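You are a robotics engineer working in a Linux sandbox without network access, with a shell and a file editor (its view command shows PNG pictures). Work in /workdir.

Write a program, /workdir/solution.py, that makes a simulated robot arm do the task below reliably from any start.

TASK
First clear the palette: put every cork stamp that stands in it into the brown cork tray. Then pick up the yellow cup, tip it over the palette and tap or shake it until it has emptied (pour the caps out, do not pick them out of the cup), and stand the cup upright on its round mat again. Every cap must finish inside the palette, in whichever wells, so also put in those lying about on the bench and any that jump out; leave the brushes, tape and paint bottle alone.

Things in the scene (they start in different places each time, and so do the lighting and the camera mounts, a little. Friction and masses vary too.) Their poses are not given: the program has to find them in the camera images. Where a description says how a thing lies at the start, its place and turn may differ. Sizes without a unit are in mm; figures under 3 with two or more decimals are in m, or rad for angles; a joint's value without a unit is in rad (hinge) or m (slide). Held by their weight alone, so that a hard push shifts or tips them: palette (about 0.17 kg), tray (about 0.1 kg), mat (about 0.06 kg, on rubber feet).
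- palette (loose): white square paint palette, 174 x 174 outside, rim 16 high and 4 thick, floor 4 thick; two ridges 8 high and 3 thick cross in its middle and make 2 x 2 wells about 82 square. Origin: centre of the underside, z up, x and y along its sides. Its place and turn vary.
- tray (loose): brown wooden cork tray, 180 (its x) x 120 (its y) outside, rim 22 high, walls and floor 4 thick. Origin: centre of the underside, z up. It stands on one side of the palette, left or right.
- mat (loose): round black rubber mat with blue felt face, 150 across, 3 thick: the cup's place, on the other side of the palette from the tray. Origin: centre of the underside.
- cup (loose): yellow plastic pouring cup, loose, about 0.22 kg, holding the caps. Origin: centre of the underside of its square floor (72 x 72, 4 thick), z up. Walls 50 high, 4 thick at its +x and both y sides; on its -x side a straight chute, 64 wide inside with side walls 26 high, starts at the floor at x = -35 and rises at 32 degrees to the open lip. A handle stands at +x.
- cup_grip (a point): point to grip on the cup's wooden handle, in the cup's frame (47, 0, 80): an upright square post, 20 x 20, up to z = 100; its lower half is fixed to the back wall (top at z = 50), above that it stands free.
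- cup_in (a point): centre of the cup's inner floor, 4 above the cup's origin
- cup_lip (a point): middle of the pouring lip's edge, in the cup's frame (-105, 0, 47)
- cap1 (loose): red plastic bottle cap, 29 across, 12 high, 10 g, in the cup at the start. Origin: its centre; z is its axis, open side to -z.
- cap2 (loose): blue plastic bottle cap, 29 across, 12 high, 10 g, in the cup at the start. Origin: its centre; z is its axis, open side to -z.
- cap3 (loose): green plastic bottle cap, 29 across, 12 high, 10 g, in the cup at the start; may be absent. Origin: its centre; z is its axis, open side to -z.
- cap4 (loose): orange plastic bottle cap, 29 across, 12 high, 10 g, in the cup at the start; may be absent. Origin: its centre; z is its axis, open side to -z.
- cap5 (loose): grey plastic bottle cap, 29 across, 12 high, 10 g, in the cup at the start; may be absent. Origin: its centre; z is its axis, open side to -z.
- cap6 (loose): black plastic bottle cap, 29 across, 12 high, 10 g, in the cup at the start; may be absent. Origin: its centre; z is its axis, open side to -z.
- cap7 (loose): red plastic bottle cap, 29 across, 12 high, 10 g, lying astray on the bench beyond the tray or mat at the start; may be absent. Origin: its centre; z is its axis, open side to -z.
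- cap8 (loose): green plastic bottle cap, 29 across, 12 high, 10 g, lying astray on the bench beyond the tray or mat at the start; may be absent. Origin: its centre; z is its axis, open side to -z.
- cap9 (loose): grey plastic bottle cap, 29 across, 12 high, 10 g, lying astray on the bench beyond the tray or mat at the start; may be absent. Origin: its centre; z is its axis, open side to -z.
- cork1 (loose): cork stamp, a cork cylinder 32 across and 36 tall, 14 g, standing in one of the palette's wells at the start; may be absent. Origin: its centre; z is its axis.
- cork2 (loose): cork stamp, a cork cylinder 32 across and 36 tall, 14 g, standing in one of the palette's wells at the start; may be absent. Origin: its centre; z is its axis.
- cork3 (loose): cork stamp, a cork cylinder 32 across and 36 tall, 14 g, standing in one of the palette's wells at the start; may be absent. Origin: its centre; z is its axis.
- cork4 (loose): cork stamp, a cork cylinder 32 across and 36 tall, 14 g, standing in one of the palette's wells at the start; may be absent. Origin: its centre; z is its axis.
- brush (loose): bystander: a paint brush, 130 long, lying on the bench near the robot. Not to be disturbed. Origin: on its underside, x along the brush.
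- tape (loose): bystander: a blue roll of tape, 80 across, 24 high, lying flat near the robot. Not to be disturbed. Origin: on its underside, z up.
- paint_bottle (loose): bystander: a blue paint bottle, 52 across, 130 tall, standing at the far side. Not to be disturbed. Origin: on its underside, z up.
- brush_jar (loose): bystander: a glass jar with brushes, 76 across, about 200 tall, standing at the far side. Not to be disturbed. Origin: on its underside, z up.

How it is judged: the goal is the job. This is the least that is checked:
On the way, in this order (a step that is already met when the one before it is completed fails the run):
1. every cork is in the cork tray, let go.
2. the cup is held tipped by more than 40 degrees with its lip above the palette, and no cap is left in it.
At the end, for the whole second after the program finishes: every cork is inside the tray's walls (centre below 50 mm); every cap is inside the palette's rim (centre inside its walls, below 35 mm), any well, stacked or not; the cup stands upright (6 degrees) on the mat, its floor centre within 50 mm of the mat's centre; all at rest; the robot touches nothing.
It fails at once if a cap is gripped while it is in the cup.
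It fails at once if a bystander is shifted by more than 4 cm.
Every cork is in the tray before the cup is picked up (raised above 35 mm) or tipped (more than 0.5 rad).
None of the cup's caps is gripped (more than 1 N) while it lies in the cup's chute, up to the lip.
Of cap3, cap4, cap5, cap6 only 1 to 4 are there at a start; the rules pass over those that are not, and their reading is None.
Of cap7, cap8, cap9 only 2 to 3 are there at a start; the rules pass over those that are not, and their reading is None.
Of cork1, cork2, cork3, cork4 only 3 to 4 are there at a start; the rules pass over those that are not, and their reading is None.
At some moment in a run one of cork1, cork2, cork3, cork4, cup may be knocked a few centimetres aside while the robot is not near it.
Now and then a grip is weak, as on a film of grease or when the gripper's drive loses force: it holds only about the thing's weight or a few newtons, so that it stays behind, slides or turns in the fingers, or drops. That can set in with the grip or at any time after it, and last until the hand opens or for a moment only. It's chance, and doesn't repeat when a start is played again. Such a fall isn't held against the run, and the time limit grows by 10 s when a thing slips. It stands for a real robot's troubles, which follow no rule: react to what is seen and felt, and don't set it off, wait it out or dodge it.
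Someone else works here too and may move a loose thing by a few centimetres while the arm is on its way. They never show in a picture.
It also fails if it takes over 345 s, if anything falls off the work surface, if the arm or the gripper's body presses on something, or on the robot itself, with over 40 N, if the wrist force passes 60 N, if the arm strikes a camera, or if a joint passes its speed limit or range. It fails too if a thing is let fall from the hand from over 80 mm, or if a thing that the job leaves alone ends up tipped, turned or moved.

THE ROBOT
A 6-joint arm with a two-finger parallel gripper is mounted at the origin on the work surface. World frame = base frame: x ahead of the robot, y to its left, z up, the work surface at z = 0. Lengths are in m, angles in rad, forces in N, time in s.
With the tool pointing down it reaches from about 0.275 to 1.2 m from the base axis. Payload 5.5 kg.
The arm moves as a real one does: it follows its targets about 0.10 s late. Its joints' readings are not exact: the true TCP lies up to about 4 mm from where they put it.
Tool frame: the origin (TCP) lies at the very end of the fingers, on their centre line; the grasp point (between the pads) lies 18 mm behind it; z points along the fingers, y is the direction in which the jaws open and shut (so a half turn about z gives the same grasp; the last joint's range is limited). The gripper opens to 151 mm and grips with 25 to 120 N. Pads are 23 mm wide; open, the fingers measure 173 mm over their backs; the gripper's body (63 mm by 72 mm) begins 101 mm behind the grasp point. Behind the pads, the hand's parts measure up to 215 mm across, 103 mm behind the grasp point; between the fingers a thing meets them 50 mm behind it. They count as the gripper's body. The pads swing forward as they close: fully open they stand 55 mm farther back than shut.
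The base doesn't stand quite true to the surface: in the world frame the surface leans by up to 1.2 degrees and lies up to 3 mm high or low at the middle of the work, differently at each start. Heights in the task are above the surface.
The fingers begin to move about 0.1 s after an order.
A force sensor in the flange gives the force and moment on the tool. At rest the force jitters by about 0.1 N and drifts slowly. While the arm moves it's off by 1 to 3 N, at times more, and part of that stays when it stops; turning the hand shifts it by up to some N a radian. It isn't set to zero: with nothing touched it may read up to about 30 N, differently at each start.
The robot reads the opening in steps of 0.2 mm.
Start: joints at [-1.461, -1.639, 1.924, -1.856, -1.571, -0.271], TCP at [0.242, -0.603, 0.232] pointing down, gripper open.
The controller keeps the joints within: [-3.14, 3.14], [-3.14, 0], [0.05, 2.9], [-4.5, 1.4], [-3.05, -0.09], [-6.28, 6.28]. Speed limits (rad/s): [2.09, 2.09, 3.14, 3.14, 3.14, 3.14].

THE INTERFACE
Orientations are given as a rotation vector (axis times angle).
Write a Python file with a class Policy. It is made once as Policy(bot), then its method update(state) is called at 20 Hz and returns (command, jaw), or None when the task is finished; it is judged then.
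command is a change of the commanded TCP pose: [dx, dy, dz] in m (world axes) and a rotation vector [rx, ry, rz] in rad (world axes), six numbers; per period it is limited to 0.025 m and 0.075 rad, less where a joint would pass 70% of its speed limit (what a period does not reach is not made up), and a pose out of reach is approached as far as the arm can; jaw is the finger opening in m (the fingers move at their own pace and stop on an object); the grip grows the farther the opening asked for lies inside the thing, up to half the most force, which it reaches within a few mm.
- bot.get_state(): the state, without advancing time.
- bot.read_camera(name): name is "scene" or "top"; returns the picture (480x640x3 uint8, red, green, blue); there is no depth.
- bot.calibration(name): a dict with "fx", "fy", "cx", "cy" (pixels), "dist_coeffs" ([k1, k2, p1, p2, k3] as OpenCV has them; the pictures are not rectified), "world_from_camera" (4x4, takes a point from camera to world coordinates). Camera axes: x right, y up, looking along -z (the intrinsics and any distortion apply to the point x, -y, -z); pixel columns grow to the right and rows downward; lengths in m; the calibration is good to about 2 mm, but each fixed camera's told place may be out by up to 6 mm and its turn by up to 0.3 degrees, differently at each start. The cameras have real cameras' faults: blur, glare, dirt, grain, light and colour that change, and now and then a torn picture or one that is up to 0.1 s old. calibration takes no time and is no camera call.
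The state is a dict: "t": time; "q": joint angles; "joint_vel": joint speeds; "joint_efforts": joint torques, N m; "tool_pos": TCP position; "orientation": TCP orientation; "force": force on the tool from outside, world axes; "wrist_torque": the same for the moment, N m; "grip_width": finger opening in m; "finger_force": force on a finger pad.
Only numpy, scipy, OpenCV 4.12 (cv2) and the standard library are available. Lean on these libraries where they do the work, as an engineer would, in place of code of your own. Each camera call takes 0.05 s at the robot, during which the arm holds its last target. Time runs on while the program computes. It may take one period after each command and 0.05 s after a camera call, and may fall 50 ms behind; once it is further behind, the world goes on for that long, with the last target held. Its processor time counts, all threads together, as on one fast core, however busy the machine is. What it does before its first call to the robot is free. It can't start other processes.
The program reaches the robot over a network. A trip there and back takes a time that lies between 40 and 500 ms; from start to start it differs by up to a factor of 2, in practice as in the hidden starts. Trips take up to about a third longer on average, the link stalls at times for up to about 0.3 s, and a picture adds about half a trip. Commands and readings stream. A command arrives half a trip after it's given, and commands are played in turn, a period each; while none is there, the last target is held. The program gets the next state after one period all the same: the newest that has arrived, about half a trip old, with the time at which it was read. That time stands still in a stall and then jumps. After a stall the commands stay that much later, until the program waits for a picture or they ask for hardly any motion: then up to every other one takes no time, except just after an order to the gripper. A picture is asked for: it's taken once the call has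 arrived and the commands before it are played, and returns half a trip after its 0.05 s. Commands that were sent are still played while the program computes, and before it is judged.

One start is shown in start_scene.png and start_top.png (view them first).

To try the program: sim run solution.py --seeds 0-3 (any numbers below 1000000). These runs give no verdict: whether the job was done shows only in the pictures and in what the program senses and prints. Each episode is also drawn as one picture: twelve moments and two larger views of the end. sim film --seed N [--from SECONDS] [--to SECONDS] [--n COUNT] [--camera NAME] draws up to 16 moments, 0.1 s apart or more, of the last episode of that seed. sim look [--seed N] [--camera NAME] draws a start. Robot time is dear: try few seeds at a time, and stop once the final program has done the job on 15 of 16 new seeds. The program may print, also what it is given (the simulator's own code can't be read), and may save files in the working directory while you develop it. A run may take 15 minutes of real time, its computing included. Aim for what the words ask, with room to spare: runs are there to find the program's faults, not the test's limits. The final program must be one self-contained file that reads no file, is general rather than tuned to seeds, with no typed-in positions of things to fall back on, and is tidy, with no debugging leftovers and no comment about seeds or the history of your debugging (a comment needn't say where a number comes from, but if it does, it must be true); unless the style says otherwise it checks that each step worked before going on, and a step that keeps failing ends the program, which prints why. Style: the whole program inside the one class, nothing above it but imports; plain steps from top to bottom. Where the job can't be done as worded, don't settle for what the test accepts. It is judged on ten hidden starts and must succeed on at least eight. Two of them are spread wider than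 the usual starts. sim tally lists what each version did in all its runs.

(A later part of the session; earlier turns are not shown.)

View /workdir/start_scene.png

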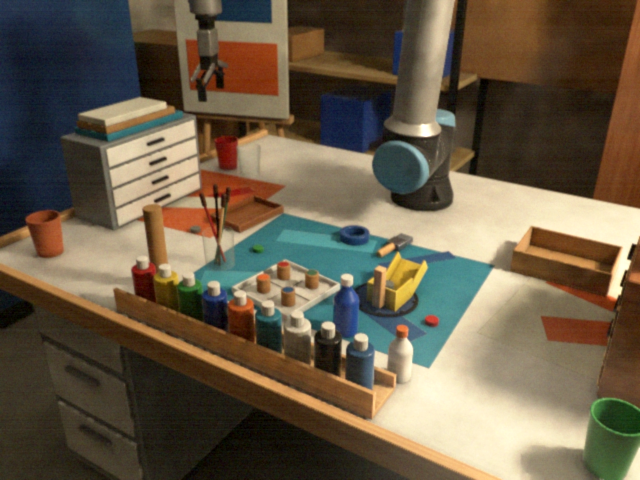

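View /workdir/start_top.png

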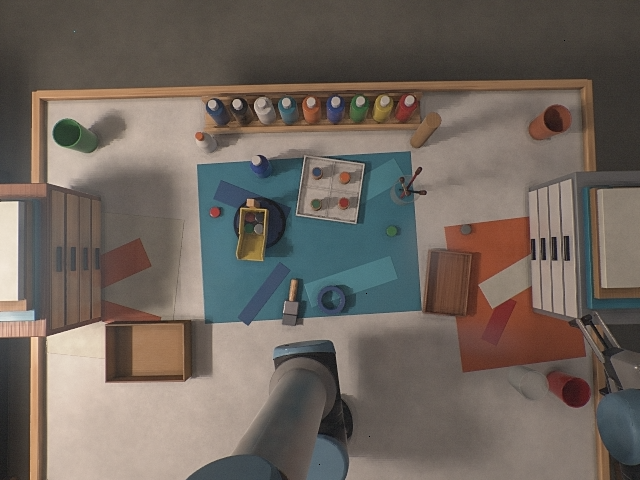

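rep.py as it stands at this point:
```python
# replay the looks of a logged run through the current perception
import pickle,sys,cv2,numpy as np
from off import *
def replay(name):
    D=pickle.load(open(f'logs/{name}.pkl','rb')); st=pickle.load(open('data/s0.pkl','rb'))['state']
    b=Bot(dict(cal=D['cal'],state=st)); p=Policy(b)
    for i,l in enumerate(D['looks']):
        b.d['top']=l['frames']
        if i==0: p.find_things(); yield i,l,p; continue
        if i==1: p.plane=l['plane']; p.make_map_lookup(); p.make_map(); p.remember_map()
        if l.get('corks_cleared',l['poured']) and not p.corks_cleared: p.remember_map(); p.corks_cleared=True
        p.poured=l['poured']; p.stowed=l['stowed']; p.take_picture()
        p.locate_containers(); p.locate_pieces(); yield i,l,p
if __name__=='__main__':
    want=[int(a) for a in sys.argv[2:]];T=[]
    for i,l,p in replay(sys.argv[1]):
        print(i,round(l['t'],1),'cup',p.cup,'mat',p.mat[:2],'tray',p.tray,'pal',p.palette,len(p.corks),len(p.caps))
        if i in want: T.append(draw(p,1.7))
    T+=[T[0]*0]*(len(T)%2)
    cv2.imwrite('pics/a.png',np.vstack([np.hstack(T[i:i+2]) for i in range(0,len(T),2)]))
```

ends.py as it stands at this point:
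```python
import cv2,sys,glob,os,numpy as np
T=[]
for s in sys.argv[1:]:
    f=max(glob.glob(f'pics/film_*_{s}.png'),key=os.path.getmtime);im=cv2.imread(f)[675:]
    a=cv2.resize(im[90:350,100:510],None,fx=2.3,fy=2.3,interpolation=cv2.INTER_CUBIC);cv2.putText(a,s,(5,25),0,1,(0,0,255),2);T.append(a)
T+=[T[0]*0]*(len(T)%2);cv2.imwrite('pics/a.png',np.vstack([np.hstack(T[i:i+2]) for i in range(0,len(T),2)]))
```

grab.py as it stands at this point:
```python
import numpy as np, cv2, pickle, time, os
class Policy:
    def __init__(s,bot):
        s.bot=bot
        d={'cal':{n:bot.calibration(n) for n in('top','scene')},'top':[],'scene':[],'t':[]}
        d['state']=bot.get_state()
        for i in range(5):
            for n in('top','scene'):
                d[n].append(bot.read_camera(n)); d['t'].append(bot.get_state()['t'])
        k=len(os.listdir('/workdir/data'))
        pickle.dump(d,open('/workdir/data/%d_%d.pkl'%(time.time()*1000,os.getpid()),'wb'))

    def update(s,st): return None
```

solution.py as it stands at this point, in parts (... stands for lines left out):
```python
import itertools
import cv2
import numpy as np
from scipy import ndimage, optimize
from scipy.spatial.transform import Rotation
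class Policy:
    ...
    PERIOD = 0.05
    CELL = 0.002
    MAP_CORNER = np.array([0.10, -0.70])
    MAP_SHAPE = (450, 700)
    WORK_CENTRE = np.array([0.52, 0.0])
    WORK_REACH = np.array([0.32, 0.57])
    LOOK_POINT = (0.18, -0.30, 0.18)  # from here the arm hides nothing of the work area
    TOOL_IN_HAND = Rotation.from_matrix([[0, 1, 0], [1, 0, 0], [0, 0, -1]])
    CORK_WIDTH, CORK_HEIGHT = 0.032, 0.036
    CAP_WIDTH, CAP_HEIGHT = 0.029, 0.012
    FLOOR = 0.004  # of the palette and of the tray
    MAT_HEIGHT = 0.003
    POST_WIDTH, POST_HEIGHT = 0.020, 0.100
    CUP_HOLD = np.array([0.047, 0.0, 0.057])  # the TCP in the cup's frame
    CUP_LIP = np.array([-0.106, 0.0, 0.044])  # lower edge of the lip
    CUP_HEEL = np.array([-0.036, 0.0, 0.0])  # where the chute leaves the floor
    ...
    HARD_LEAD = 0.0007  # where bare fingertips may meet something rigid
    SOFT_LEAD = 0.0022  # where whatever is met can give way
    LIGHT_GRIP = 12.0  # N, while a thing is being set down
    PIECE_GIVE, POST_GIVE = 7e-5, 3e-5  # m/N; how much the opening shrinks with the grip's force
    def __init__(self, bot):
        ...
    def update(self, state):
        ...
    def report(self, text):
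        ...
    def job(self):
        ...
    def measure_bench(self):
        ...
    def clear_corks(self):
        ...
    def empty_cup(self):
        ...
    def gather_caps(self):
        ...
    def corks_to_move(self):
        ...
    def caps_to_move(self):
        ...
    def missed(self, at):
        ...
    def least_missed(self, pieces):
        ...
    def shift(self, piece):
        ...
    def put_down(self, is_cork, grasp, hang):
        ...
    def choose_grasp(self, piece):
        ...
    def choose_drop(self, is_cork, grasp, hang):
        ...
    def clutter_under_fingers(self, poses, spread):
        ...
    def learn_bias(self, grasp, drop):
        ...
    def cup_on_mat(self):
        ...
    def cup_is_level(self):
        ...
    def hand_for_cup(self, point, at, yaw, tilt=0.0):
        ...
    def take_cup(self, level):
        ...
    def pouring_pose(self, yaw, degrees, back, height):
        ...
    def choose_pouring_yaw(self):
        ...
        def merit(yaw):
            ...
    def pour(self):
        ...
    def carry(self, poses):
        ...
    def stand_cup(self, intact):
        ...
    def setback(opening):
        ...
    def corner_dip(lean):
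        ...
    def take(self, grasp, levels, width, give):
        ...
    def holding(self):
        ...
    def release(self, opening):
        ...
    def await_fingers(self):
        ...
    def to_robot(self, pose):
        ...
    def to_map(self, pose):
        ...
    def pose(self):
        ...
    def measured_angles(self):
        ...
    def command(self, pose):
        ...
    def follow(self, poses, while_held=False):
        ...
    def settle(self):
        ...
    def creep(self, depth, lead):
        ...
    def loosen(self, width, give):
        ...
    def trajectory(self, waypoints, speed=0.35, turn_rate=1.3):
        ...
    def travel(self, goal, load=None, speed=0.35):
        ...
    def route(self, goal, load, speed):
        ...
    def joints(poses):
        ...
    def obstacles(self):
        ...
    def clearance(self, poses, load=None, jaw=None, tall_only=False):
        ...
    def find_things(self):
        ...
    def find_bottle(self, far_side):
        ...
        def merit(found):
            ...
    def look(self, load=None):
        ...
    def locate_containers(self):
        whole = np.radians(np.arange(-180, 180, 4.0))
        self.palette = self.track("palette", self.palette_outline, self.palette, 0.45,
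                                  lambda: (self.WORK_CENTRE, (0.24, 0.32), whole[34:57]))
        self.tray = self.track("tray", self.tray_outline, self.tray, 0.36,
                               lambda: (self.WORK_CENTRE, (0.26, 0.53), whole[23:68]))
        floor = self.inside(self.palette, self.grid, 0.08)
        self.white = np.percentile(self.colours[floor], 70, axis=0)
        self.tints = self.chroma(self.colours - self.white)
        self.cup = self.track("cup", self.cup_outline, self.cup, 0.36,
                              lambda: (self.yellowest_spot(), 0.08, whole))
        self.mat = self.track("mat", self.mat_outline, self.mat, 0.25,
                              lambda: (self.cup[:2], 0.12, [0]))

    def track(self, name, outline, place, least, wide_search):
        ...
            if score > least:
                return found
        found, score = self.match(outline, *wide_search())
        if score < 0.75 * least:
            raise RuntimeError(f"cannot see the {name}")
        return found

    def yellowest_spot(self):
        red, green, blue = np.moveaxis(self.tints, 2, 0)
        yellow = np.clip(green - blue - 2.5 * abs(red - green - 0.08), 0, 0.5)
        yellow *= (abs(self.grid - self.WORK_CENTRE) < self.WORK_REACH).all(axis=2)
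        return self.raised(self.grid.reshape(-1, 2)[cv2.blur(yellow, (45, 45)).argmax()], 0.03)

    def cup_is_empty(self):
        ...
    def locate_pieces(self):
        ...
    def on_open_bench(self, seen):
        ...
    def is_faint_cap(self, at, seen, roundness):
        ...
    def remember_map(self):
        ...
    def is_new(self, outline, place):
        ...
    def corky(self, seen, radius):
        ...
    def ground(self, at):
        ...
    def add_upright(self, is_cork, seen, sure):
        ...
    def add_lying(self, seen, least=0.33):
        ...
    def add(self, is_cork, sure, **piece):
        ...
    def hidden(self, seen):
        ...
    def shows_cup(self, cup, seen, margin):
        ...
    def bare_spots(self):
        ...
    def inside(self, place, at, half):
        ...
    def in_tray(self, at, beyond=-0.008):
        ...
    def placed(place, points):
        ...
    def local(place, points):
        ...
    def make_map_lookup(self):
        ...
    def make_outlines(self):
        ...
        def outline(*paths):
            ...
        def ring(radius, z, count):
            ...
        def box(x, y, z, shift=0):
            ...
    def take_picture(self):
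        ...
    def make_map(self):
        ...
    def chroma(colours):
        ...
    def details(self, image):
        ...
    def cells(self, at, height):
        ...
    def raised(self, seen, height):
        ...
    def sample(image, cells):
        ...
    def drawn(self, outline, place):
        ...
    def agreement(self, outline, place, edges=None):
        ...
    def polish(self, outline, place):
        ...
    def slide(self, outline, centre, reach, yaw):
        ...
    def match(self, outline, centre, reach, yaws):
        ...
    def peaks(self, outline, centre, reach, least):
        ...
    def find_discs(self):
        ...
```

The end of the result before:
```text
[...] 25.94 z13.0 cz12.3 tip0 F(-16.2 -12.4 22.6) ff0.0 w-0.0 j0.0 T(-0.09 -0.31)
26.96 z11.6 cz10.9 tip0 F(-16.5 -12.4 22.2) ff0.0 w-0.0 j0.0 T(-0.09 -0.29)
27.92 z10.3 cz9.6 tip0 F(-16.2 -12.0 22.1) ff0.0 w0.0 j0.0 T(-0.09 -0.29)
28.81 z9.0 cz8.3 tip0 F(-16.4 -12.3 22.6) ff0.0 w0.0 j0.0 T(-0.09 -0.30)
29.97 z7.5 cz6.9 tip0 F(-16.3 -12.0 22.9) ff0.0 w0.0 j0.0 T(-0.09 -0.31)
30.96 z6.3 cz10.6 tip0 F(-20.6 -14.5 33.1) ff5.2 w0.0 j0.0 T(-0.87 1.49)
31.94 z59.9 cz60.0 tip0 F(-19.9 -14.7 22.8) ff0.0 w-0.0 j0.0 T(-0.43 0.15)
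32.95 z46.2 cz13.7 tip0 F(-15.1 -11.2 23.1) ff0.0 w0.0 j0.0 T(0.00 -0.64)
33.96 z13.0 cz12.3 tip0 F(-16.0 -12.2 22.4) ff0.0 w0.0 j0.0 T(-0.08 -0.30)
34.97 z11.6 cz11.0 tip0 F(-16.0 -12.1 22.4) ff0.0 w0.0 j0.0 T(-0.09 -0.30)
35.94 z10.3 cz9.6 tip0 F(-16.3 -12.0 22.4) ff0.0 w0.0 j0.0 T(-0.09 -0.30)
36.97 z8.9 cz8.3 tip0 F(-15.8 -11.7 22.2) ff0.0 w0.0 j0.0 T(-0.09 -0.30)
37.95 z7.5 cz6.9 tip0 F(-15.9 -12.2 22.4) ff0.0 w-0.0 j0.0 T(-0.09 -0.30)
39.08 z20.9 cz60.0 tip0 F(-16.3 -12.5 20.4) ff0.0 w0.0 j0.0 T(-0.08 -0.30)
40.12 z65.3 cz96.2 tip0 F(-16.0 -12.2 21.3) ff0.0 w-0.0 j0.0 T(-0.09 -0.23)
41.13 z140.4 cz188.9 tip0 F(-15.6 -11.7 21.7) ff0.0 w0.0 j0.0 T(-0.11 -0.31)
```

```bash
cd /workdir && python3 - <<'E'
from rep import *
for i,l,p in replay('470640'):
    print([round(r,2) for a,r in p.find_discs() if np.linalg.norm(a-[.559,-.276])<.012],end=' ')
E
echo; awk 'length>105' solution.py; md5sum solution.py; sim run solution.py --seeds 400-403 | grep -v "delivered\|printed" | cut -c1-260; python3 ends.py 400 401 402 403
```

View /workdir/pics/a.png

```text
[0.58] [0.54] [0.54] [0.56] [0.54] [0.54] [0.55] [0.56] [0.56] [0.56] [0.54] [0.56] [] [] [] 
c7fe9132d03c9490de71d7b9dc11b749  solution.py
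seed 400: ran (230.79 s, 6.26 s of it while the program computed)
  peaks (forces smoothed over 0.04 s; joint_speed as a share of its limit): {'wrist_N': 24.78, 'joint_speed': 0.58}; upsets: ['cork3 knocked at 46.8 s']
    119.8 s  no hold on the cup, looking again
    137.2 s  no hold on the cup, looking again
    154.9 s  no hold on the cup, looking again
    172.7 s  no hold on the cup, looking again
    190.0 s  no hold on the cup, looking again
    207.5 s  no hold on the cup, looking again
    224.9 s  no hold on the cup, looking again
    227.8 s  stopped: the cup will not empty or will not stand on its mat
seed 401: ran (172.97 s, 5.22 s of it while the program computed)
  peaks (forces smoothed over 0.04 s; joint_speed as a share of its limit): {'wrist_N': 25.59, 'joint_speed': 0.55}; upsets: ['tray was moved 19 mm at 22.3 s']
    120.9 s  cup tipped and shaken
    133.5 s  cup set down
    170.0 s  done: 3 corks seen in the tray, 4 caps seen in the palette, cup on its mat
seed 402: ran (215.62 s, 5.94 s of it while the program computed)
  peaks (forces smoothed over 0.04 s; joint_speed as a share of its limit): {'wrist_N': 23.47, 'joint_speed': 0.56}; upsets: ['tray was moved 20 mm at 7.2 s']
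    131.9 s  cup tipped and shaken
    143.5 s  cup set down
    212.0 s  done: 3 corks seen in the tray, 3 caps seen in the palette, cup on its mat
seed 403: ran (207.92 s, 5.83 s of it while the program computed)
  peaks (forces smoothed over 0.04 s; joint_speed as a share of its limit): {'wrist_N': 27.62, 'joint_speed': 0.57}; upsets: ['cork1 knocked at 6.5 s', 'tray was moved 28 mm at 7.2 s']
    134.4 s  cup tipped and shaken
    146.2 s  cup set down
    204.5 s  done: 3 corks seen in the tray, 7 caps seen in the palette, cup on its mat
seed 400 drawn, picture: /workdir/pics/film_69_400.png
seed 401 drawn, picture: /workdir/pics/film_69_401.png
seed 402 drawn, picture: /workdir/pics/film_69_402.png
seed 403 drawn, picture: /workdir/pics/film_69_403.png
4 run
```

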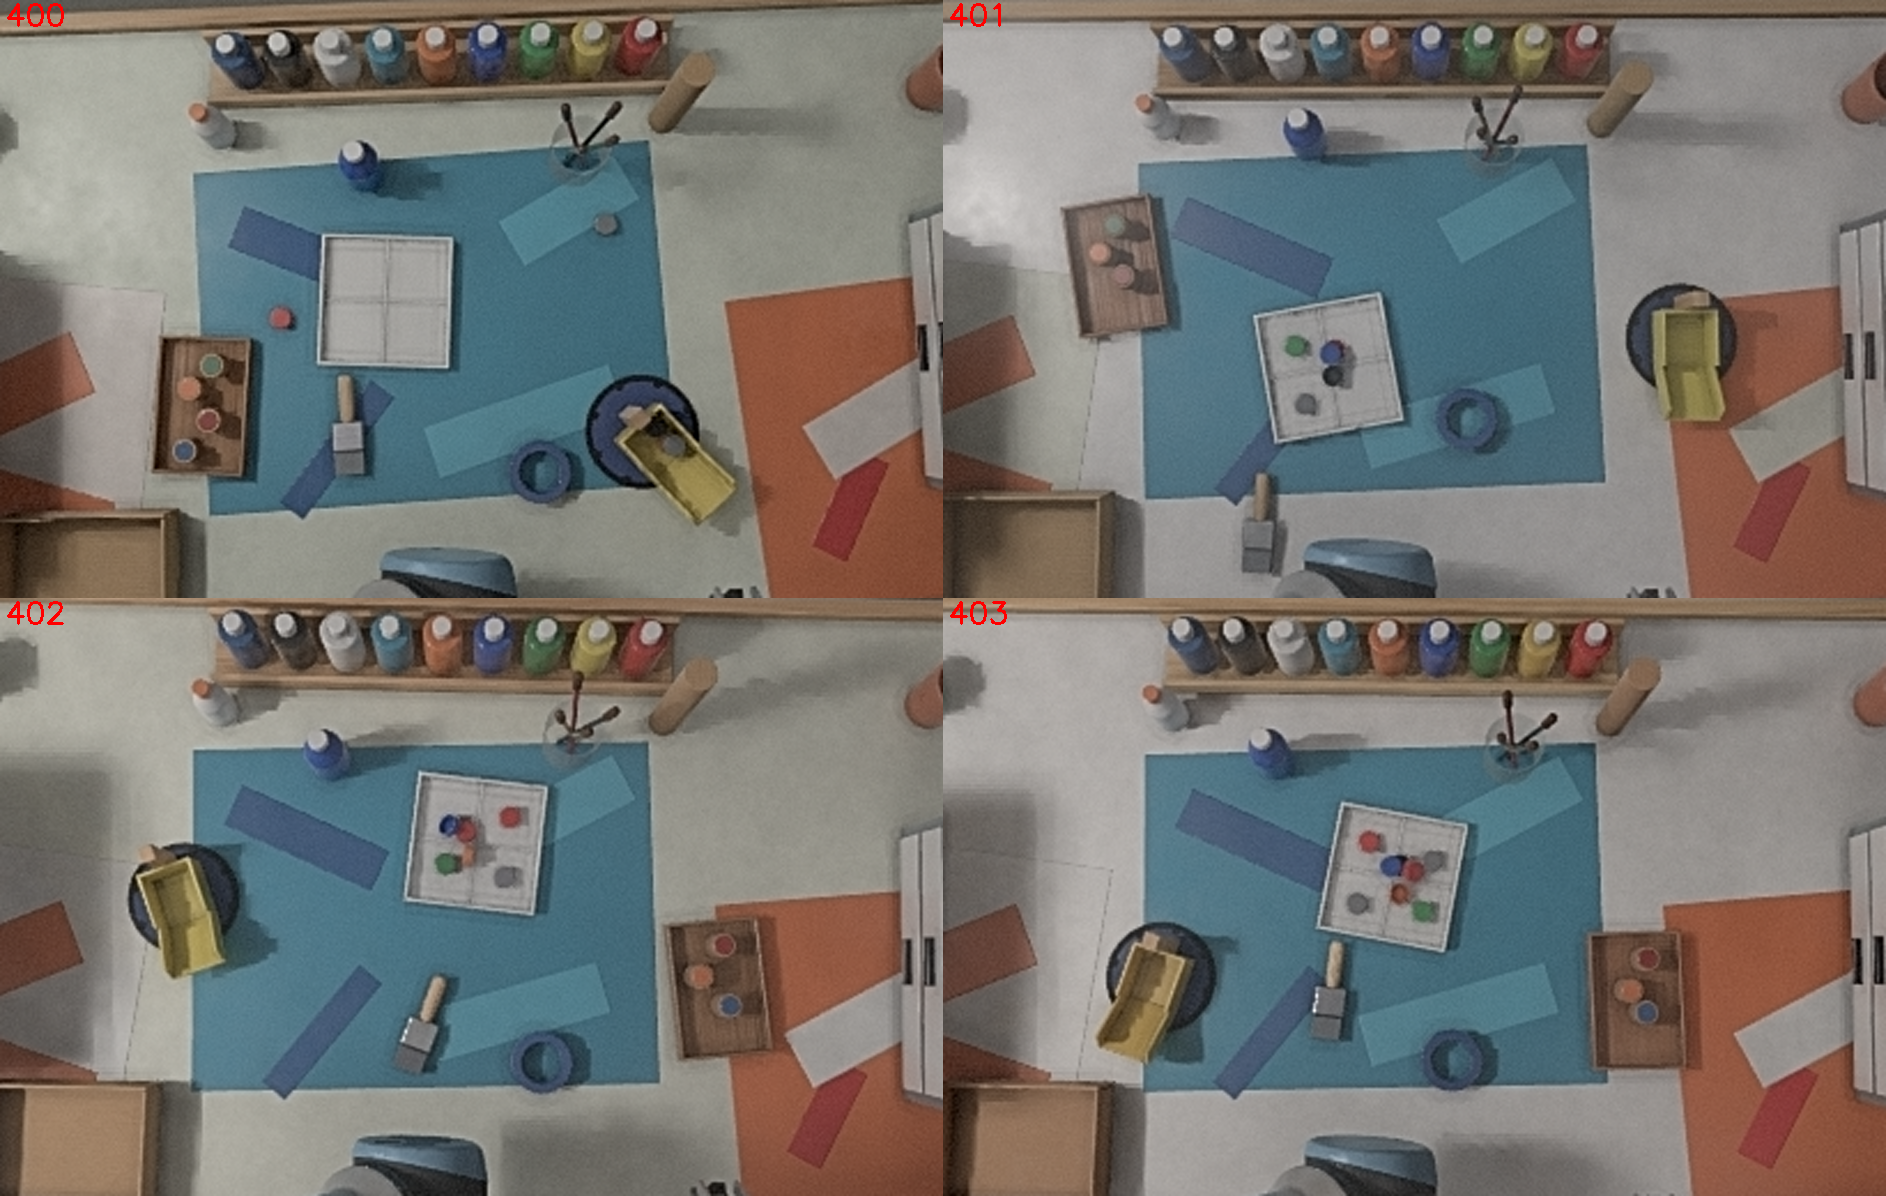

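```bash
cd /workdir && sim run grab.py --seeds 400 | tail -1; mv data/1[0-9][0-9][0-9]*_*.pkl data/s400.pkl; python3 - <<'E'
from rep import *
p=Policy(Bot(pickle.load(open('data/s400.pkl','rb'))));p.find_things();print(p.cup,p.mat,p.match(p.cup_outline,p.cup[:2],.08,np.radians(np.arange(-180,180,4.))))
cv2.imwrite('pics/b.png',draw(p,3))
E
sim film --seed 400 --from 103 --to 122 --n 16 | tail -1
```

View /workdir/pics/b.png

```text
1 run
[ 0.322 -0.316 -2.408] [ 0.386 -0.254  0.016] (array([ 0.322, -0.316, -2.411]), 0.4837308167755609)
picture: /workdir/pics/part_5_400.png
```

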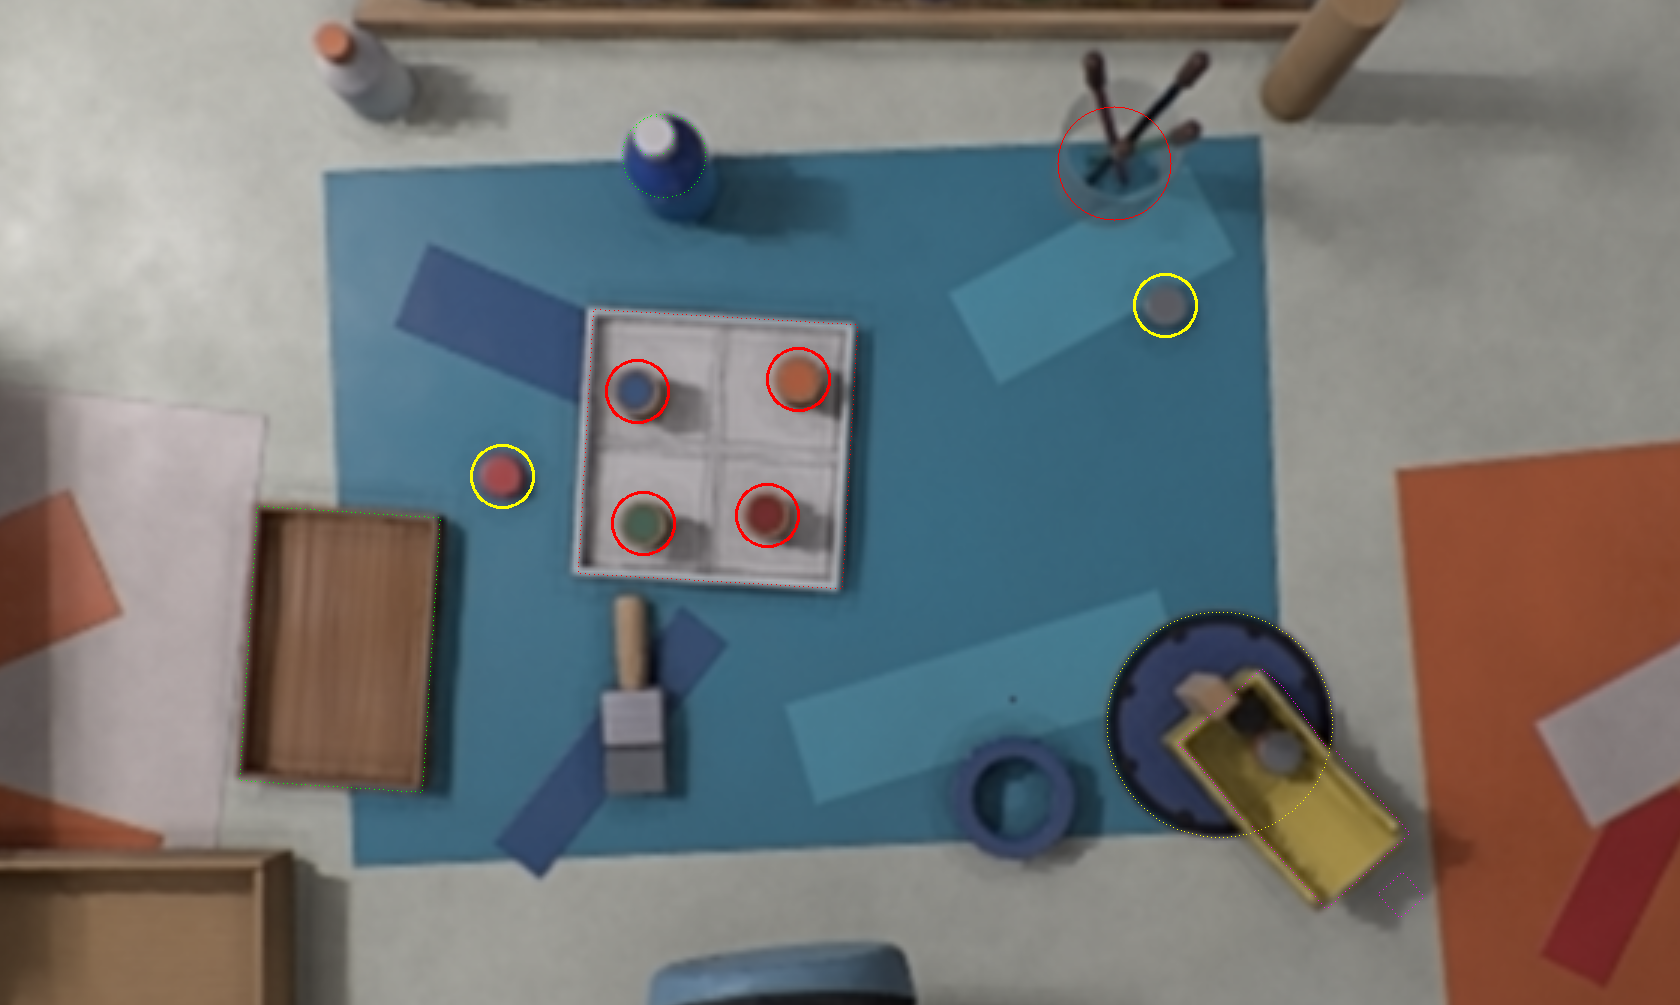

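```bash
cd /workdir && cat > t7.py <<'E'
from rep import *
T=[]
for k in [400,305]+list(range(16)):
    p=Policy(Bot(pickle.load(open(f'data/s{k}.pkl','rb'))));p.find_things()
    y=p.yellowest_spot(); out=[]
    for half in (np.arange(-90,90,3.),np.arange(90,270,3.)):
        pl,sc=p.match(p.cup_outline,y,.08,np.radians(half))
        ag=p.agreement(p.cup_outline,pl)
        h=p.sample(p.tints,p.cells(p.placed(pl,np.array([.047,0])),.103))[0]
        out.append('%s %.2f post %.2f tint %.2f %.2f'%(pl,sc,ag[-28:].mean(),h[0]-h[1],h[1]-h[2]))
        if half[0]<0: p.cup=pl
    print(k,*out,sep=' | ')
    i,j=p.cells(p.cup[:2],.05).astype(int);K=4
    v=cv2.resize((np.exp(p.colours)-20)[i-65:i+45,j-50:j+50,::-1].clip(0,255).astype(np.uint8),None,fx=K,fy=K,interpolation=cv2.INTER_CUBIC)
    for a,b in p.drawn(p.cup_outline,p.cup)[0]: cv2.circle(v,(int(K*(b-j+50.5)),int(K*(a-i+65.5))),1,(255,0,255))
    T.append(v[::-1,::-1])
cv2.imwrite('pics/a.png',np.vstack([np.hstack(T[i:i+4]) for i in (0,4)]))
E
python3 t7.py
```

View /workdir/pics/a.png

```text
400 | [ 0.37  -0.266  0.693] 0.45 post 0.32 tint 0.18 0.22 | [ 0.322 -0.316  3.873] 0.48 post 0.02 tint -0.01 0.05
305 | [ 0.554  0.36  -0.041] 0.60 post 0.58 tint 0.13 0.21 | [0.486 0.369 3.052] 0.42 post 0.13 tint -0.01 0.03
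0 | [0.485 0.382 0.63 ] 0.55 post 0.42 tint 0.17 0.19 | [0.427 0.342 3.759] 0.40 post -0.10 tint 0.01 0.08
1 | [ 0.43   0.268 -0.523] 0.51 post 0.14 tint 0.17 0.18 | [0.37  0.304 2.582] 0.48 post 0.02 tint 0.03 -0.03
2 | [0.524 0.386 0.852] 0.51 post 0.17 tint 0.17 0.19 | [0.477 0.335 4.017] 0.37 post -0.13 tint 0.03 0.36
3 | [ 0.424  0.253 -0.169] 0.55 post 0.51 tint 0.16 0.17 | [0.358 0.266 2.935] 0.48 post 0.24 tint -0.32 -0.17
4 | [0.456 0.391 0.932] 0.50 post 0.54 tint 0.14 0.19 | [0.412 0.334 4.053] 0.39 post -0.11 tint 0.05 0.16
5 | [ 0.356 -0.379 -0.563] 0.48 post 0.16 tint 0.17 0.22 | [ 0.296 -0.341  2.609] 0.38 post 0.06 tint 0.00 0.01
6 | [ 0.531 -0.408 -0.856] 0.51 post 0.23 tint 0.14 0.20 | [ 0.481 -0.353  2.314] 0.41 post 0.06 tint 0.03 0.04
7 | [0.456 0.347 0.716] 0.54 post 0.43 tint 0.15 0.21 | [0.402 0.301 3.842] 0.41 post -0.10 tint -0.28 -0.04
8 | [ 0.411 -0.361 -0.636] 0.56 post 0.26 tint 0.17 0.17 | [ 0.356 -0.321  2.519] 0.40 post -0.00 tint -0.00 0.02
9 | [ 0.468 -0.308 -0.346] 0.53 post 0.28 tint 0.17 0.19 | [ 0.4   -0.284  2.799] 0.45 post 0.11 tint -0.39 -0.14
10 | [ 0.461  0.18  -0.535] 0.57 post 0.56 tint 0.16 0.22 | [0.397 0.218 2.583] 0.51 post -0.00 tint -0.44 -0.15
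11 | [ 0.402 -0.311  0.192] 0.50 post 0.26 tint 0.08 0.18 | [ 0.334 -0.326  3.362] 0.45 post 0.03 tint 0.01 0.04
12 | [0.508 0.337 0.083] 0.51 post 0.51 tint 0.15 0.20 | [0.436 0.331 3.18 ] 0.42 post 0.23 tint -0.02 0.01
13 | [0.454 0.258 0.012] 0.52 post 0.36 tint 0.14 0.17 | [0.386 0.258 3.117] 0.44 post 0.04 tint -0.41 -0.14
14 | [ 0.366 -0.382 -0.634] 0.51 post 0.21 tint 0.13 0.21 | [ 0.314 -0.331  2.587] 0.39 post 0.10 tint -0.00 0.00
15 | [ 0.45  -0.354 -0.163] 0.44 post 0.25 tint 0.15 0.23 | [ 0.385 -0.332  3.062] 0.40 post 0.10 tint -0.00 0.01
```

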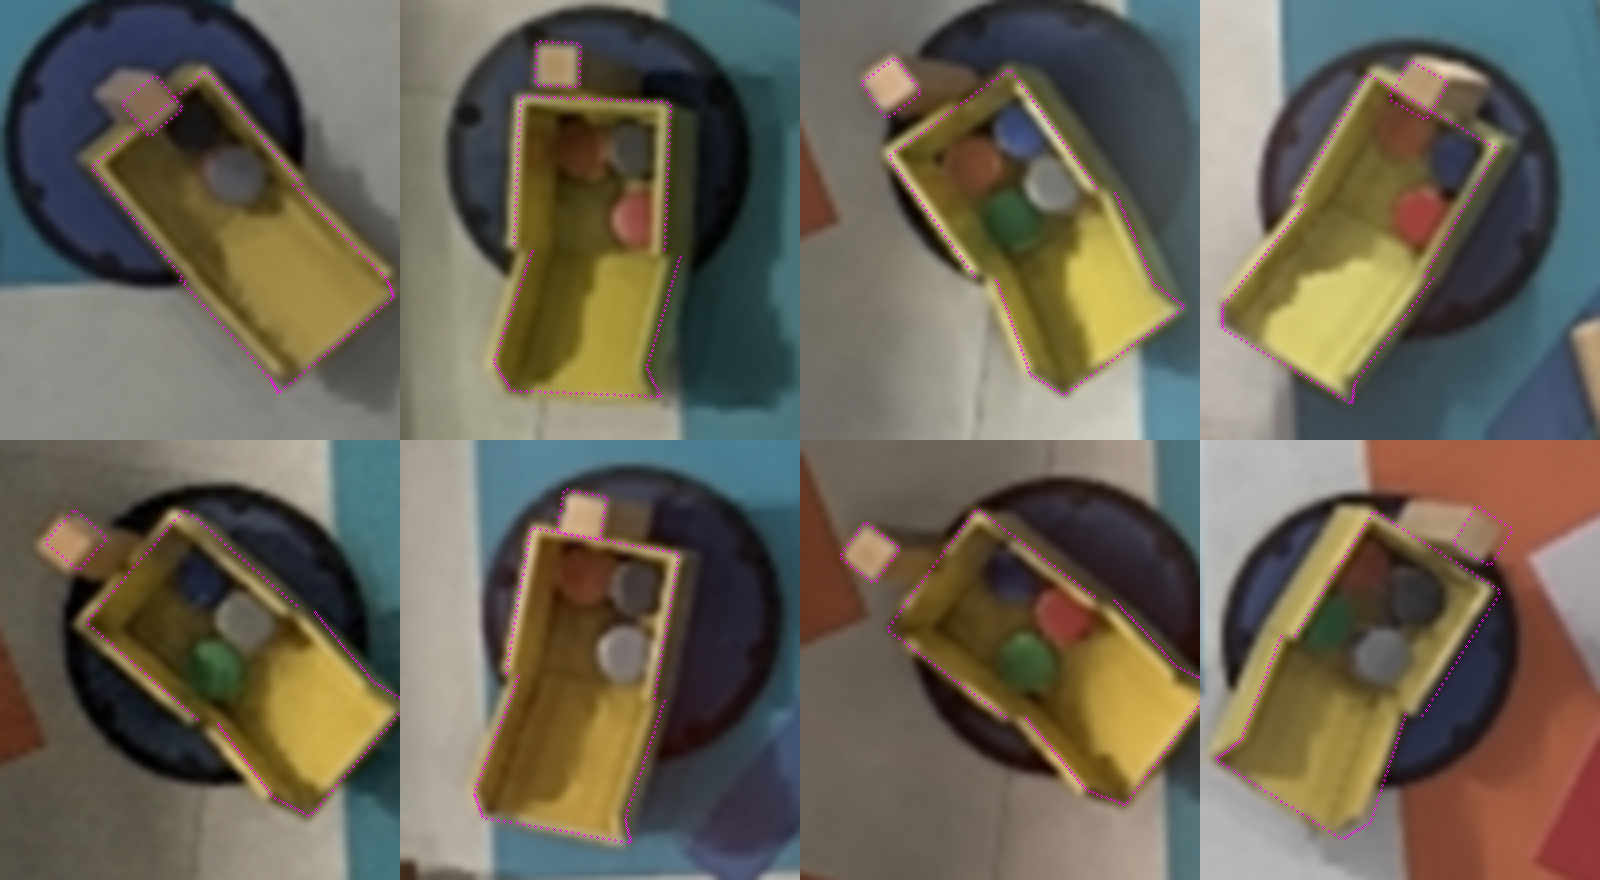

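```bash
cd /workdir && python3 - <<'E'
s=open('solution.py').read()
def rep(a,b):
    global s
    assert s.count(a)==1,a
    s=s.replace(a,b)
rep('''        self.cup = self.track("cup", self.cup_outline, self.cup, 0.36,
                              lambda: (self.yellowest_spot(), 0.08, whole))
''','''        self.cup = self.track("cup", self.cup_outline, self.cup, 0.36, lambda: self.cup_search(whole))
''')
rep('''    def yellowest_spot(self):
''','''    def cup_search(self, yaws):
        """Where to look for the cup. Its outline also fits end for end; the handle's wood decides."""
        spot = self.yellowest_spot()
        axis = self.match(self.cup_outline, spot, 0.08, yaws)[0][2]

        def merit(fan):
            place, score = self.match(self.cup_outline, spot, 0.08, fan)
            handle = self.cells(self.placed(place, self.CUP_HOLD[:2]), self.POST_HEIGHT)
            red, green, blue = self.sample(self.tints, handle)[0]
            return score - min(np.hypot(red - green - 0.15, green - blue - 0.2), 0.2)
        fans = [yaw + np.linspace(-0.2, 0.2, 11) for yaw in (axis, axis - np.copysign(np.pi, axis))]
        return spot, 0.08, max(fans, key=merit)

    def yellowest_spot(self):
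''')
open('solution.py','w').write(s)
E
sim run grab.py --seeds 500-523 | tail -1; i=500; for f in data/1[0-9][0-9][0-9]*_*.pkl; do mv $f data/w$i.pkl; i=$((i+1)); done
cat > t8.py <<'E'
from rep import *
import glob
def dr(p):
    v=draw(p,1.1)
    return v
T=[]
for f in sorted(glob.glob('data/w*.pkl'))+['data/s400.pkl','data/s1.pkl','data/s15.pkl']:
    p=Policy(Bot(pickle.load(open(f,'rb'))));p.find_things()
    sc=[p.agreement(o,x).mean() for o,x in((p.palette_outline,p.palette),(p.tray_outline,p.tray),(p.cup_outline,p.cup),(p.mat_outline,p.mat),(p.tape_outline,p.tape),(p.bottle_outline,p.bottle))]
    p.jaw=0
    print(f[5:-4],len(p.corks),len(p.caps),'empty',p.cup_is_empty(),'cup-mat %.0f'%(1e3*np.linalg.norm(p.cup[:2]-p.mat[:2])),'yaw %.2f'%p.cup[2],np.array(sc).round(2),'area %.3f'%cv2.contourArea(np.float32(p.bare_spots())))
    v=draw(p,1.1,[p.tape[:2]]+list(p.bare_spots()));cv2.putText(v,f[5:-4],(5,25),0,1,(0,0,255),2);T.append(v)
for n,nm in((0,'a'),(12,'b')): cv2.imwrite(f'pics/{nm}.png',np.vstack([np.hstack(T[i:i+3]) for i in range(n,n+12,3)]))
E
python3 t8.py
```

View /workdir/pics/a.png

View /workdir/pics/b.png

```text
24 run
w500 4 2 empty False cup-mat 9 yaw -0.42 [0.73 0.68 0.52 0.45 0.61 0.39] area 0.107
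w501 3 2 empty False cup-mat 15 yaw -0.19 [0.76 0.69 0.52 0.55 0.62 0.56] area 0.107
w502 4 3 empty False cup-mat 15 yaw 0.44 [0.77 0.57 0.59 0.58 0.6  0.5 ] area 0.107
w503 4 3 empty False cup-mat 8 yaw 0.35 [0.77 0.57 0.55 0.52 0.59 0.49] area 0.107
w504 3 3 empty False cup-mat 13 yaw -0.00 [0.68 0.71 0.54 0.46 0.7  0.51] area 0.105
w505 3 3 empty False cup-mat 9 yaw 0.10 [0.72 0.67 0.57 0.54 0.5  0.47] area 0.107
w506 3 2 empty False cup-mat 6 yaw 0.05 [0.72 0.65 0.56 0.56 0.61 0.49] area 0.107
w507 4 2 empty False cup-mat 15 yaw -0.64 [0.77 0.68 0.52 0.44 0.62 0.54] area 0.085
w508 3 3 empty False cup-mat 18 yaw -0.49 [0.75 0.61 0.55 0.58 0.55 0.52] area 0.099
w509 3 2 empty False cup-mat 9 yaw -0.62 [0.76 0.68 0.5  0.48 0.62 0.48] area 0.090
w510 4 2 empty False cup-mat 13 yaw -0.30 [0.74 0.61 0.51 0.55 0.62 0.53] area 0.109
w511 4 2 empty False cup-mat 8 yaw 0.06 [0.75 0.65 0.58 0.54 0.58 0.48] area 0.105
w512 4 2 empty False cup-mat 16 yaw 0.57 [0.75 0.69 0.53 0.56 0.64 0.51] area 0.107
w513 4 3 empty False cup-mat 11 yaw -0.37 [0.73 0.63 0.52 0.52 0.61 0.49] area 0.105
w514 3 2 empty False cup-mat 4 yaw 0.25 [0.73 0.63 0.52 0.5  0.63 0.51] area 0.105
w515 4 3 empty False cup-mat 16 yaw 0.03 [0.76 0.68 0.48 0.46 0.59 0.46] area 0.107
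w516 4 3 empty False cup-mat 20 yaw 0.83 [0.74 0.66 0.55 0.59 0.61 0.55] area 0.109
w517 3 2 empty False cup-mat 11 yaw -0.47 [0.76 0.65 0.49 0.49 0.53 0.43] area 0.107
w518 3 2 empty False cup-mat 6 yaw 0.31 [0.75 0.7  0.49 0.54 0.6  0.49] area 0.107
w519 4 3 empty False cup-mat 16 yaw -0.29 [0.75 0.58 0.55 0.49 0.56 0.5 ] area 0.105
w520 3 2 empty False cup-mat 11 yaw -0.31 [0.74 0.61 0.57 0.57 0.62 0.54] area 0.082
w521 3 3 empty False cup-mat 8 yaw -0.25 [0.68 0.69 0.52 0.42 0.62 0.54] area 0.105
w522 4 3 empty False cup-mat 8 yaw -0.61 [0.74 0.69 0.51 0.46 0.59 0.45] area 0.107
w523 5 3 empty False cup-mat 3 yaw 0.81 [0.73 0.69 0.54 0.56 0.6  0.52] area 0.107
s400 4 2 empty False cup-mat 14 yaw 0.75 [0.67 0.69 0.45 0.61 0.62 0.5 ] area 0.107
s1 4 2 empty False cup-mat 9 yaw -0.52 [0.75 0.66 0.51 0.58 0.64 0.59] area 0.073
s15 4 3 empty False cup-mat 24 yaw -0.16 [0.72 0.69 0.44 0.43 0.64 0.52] area 0.107
```

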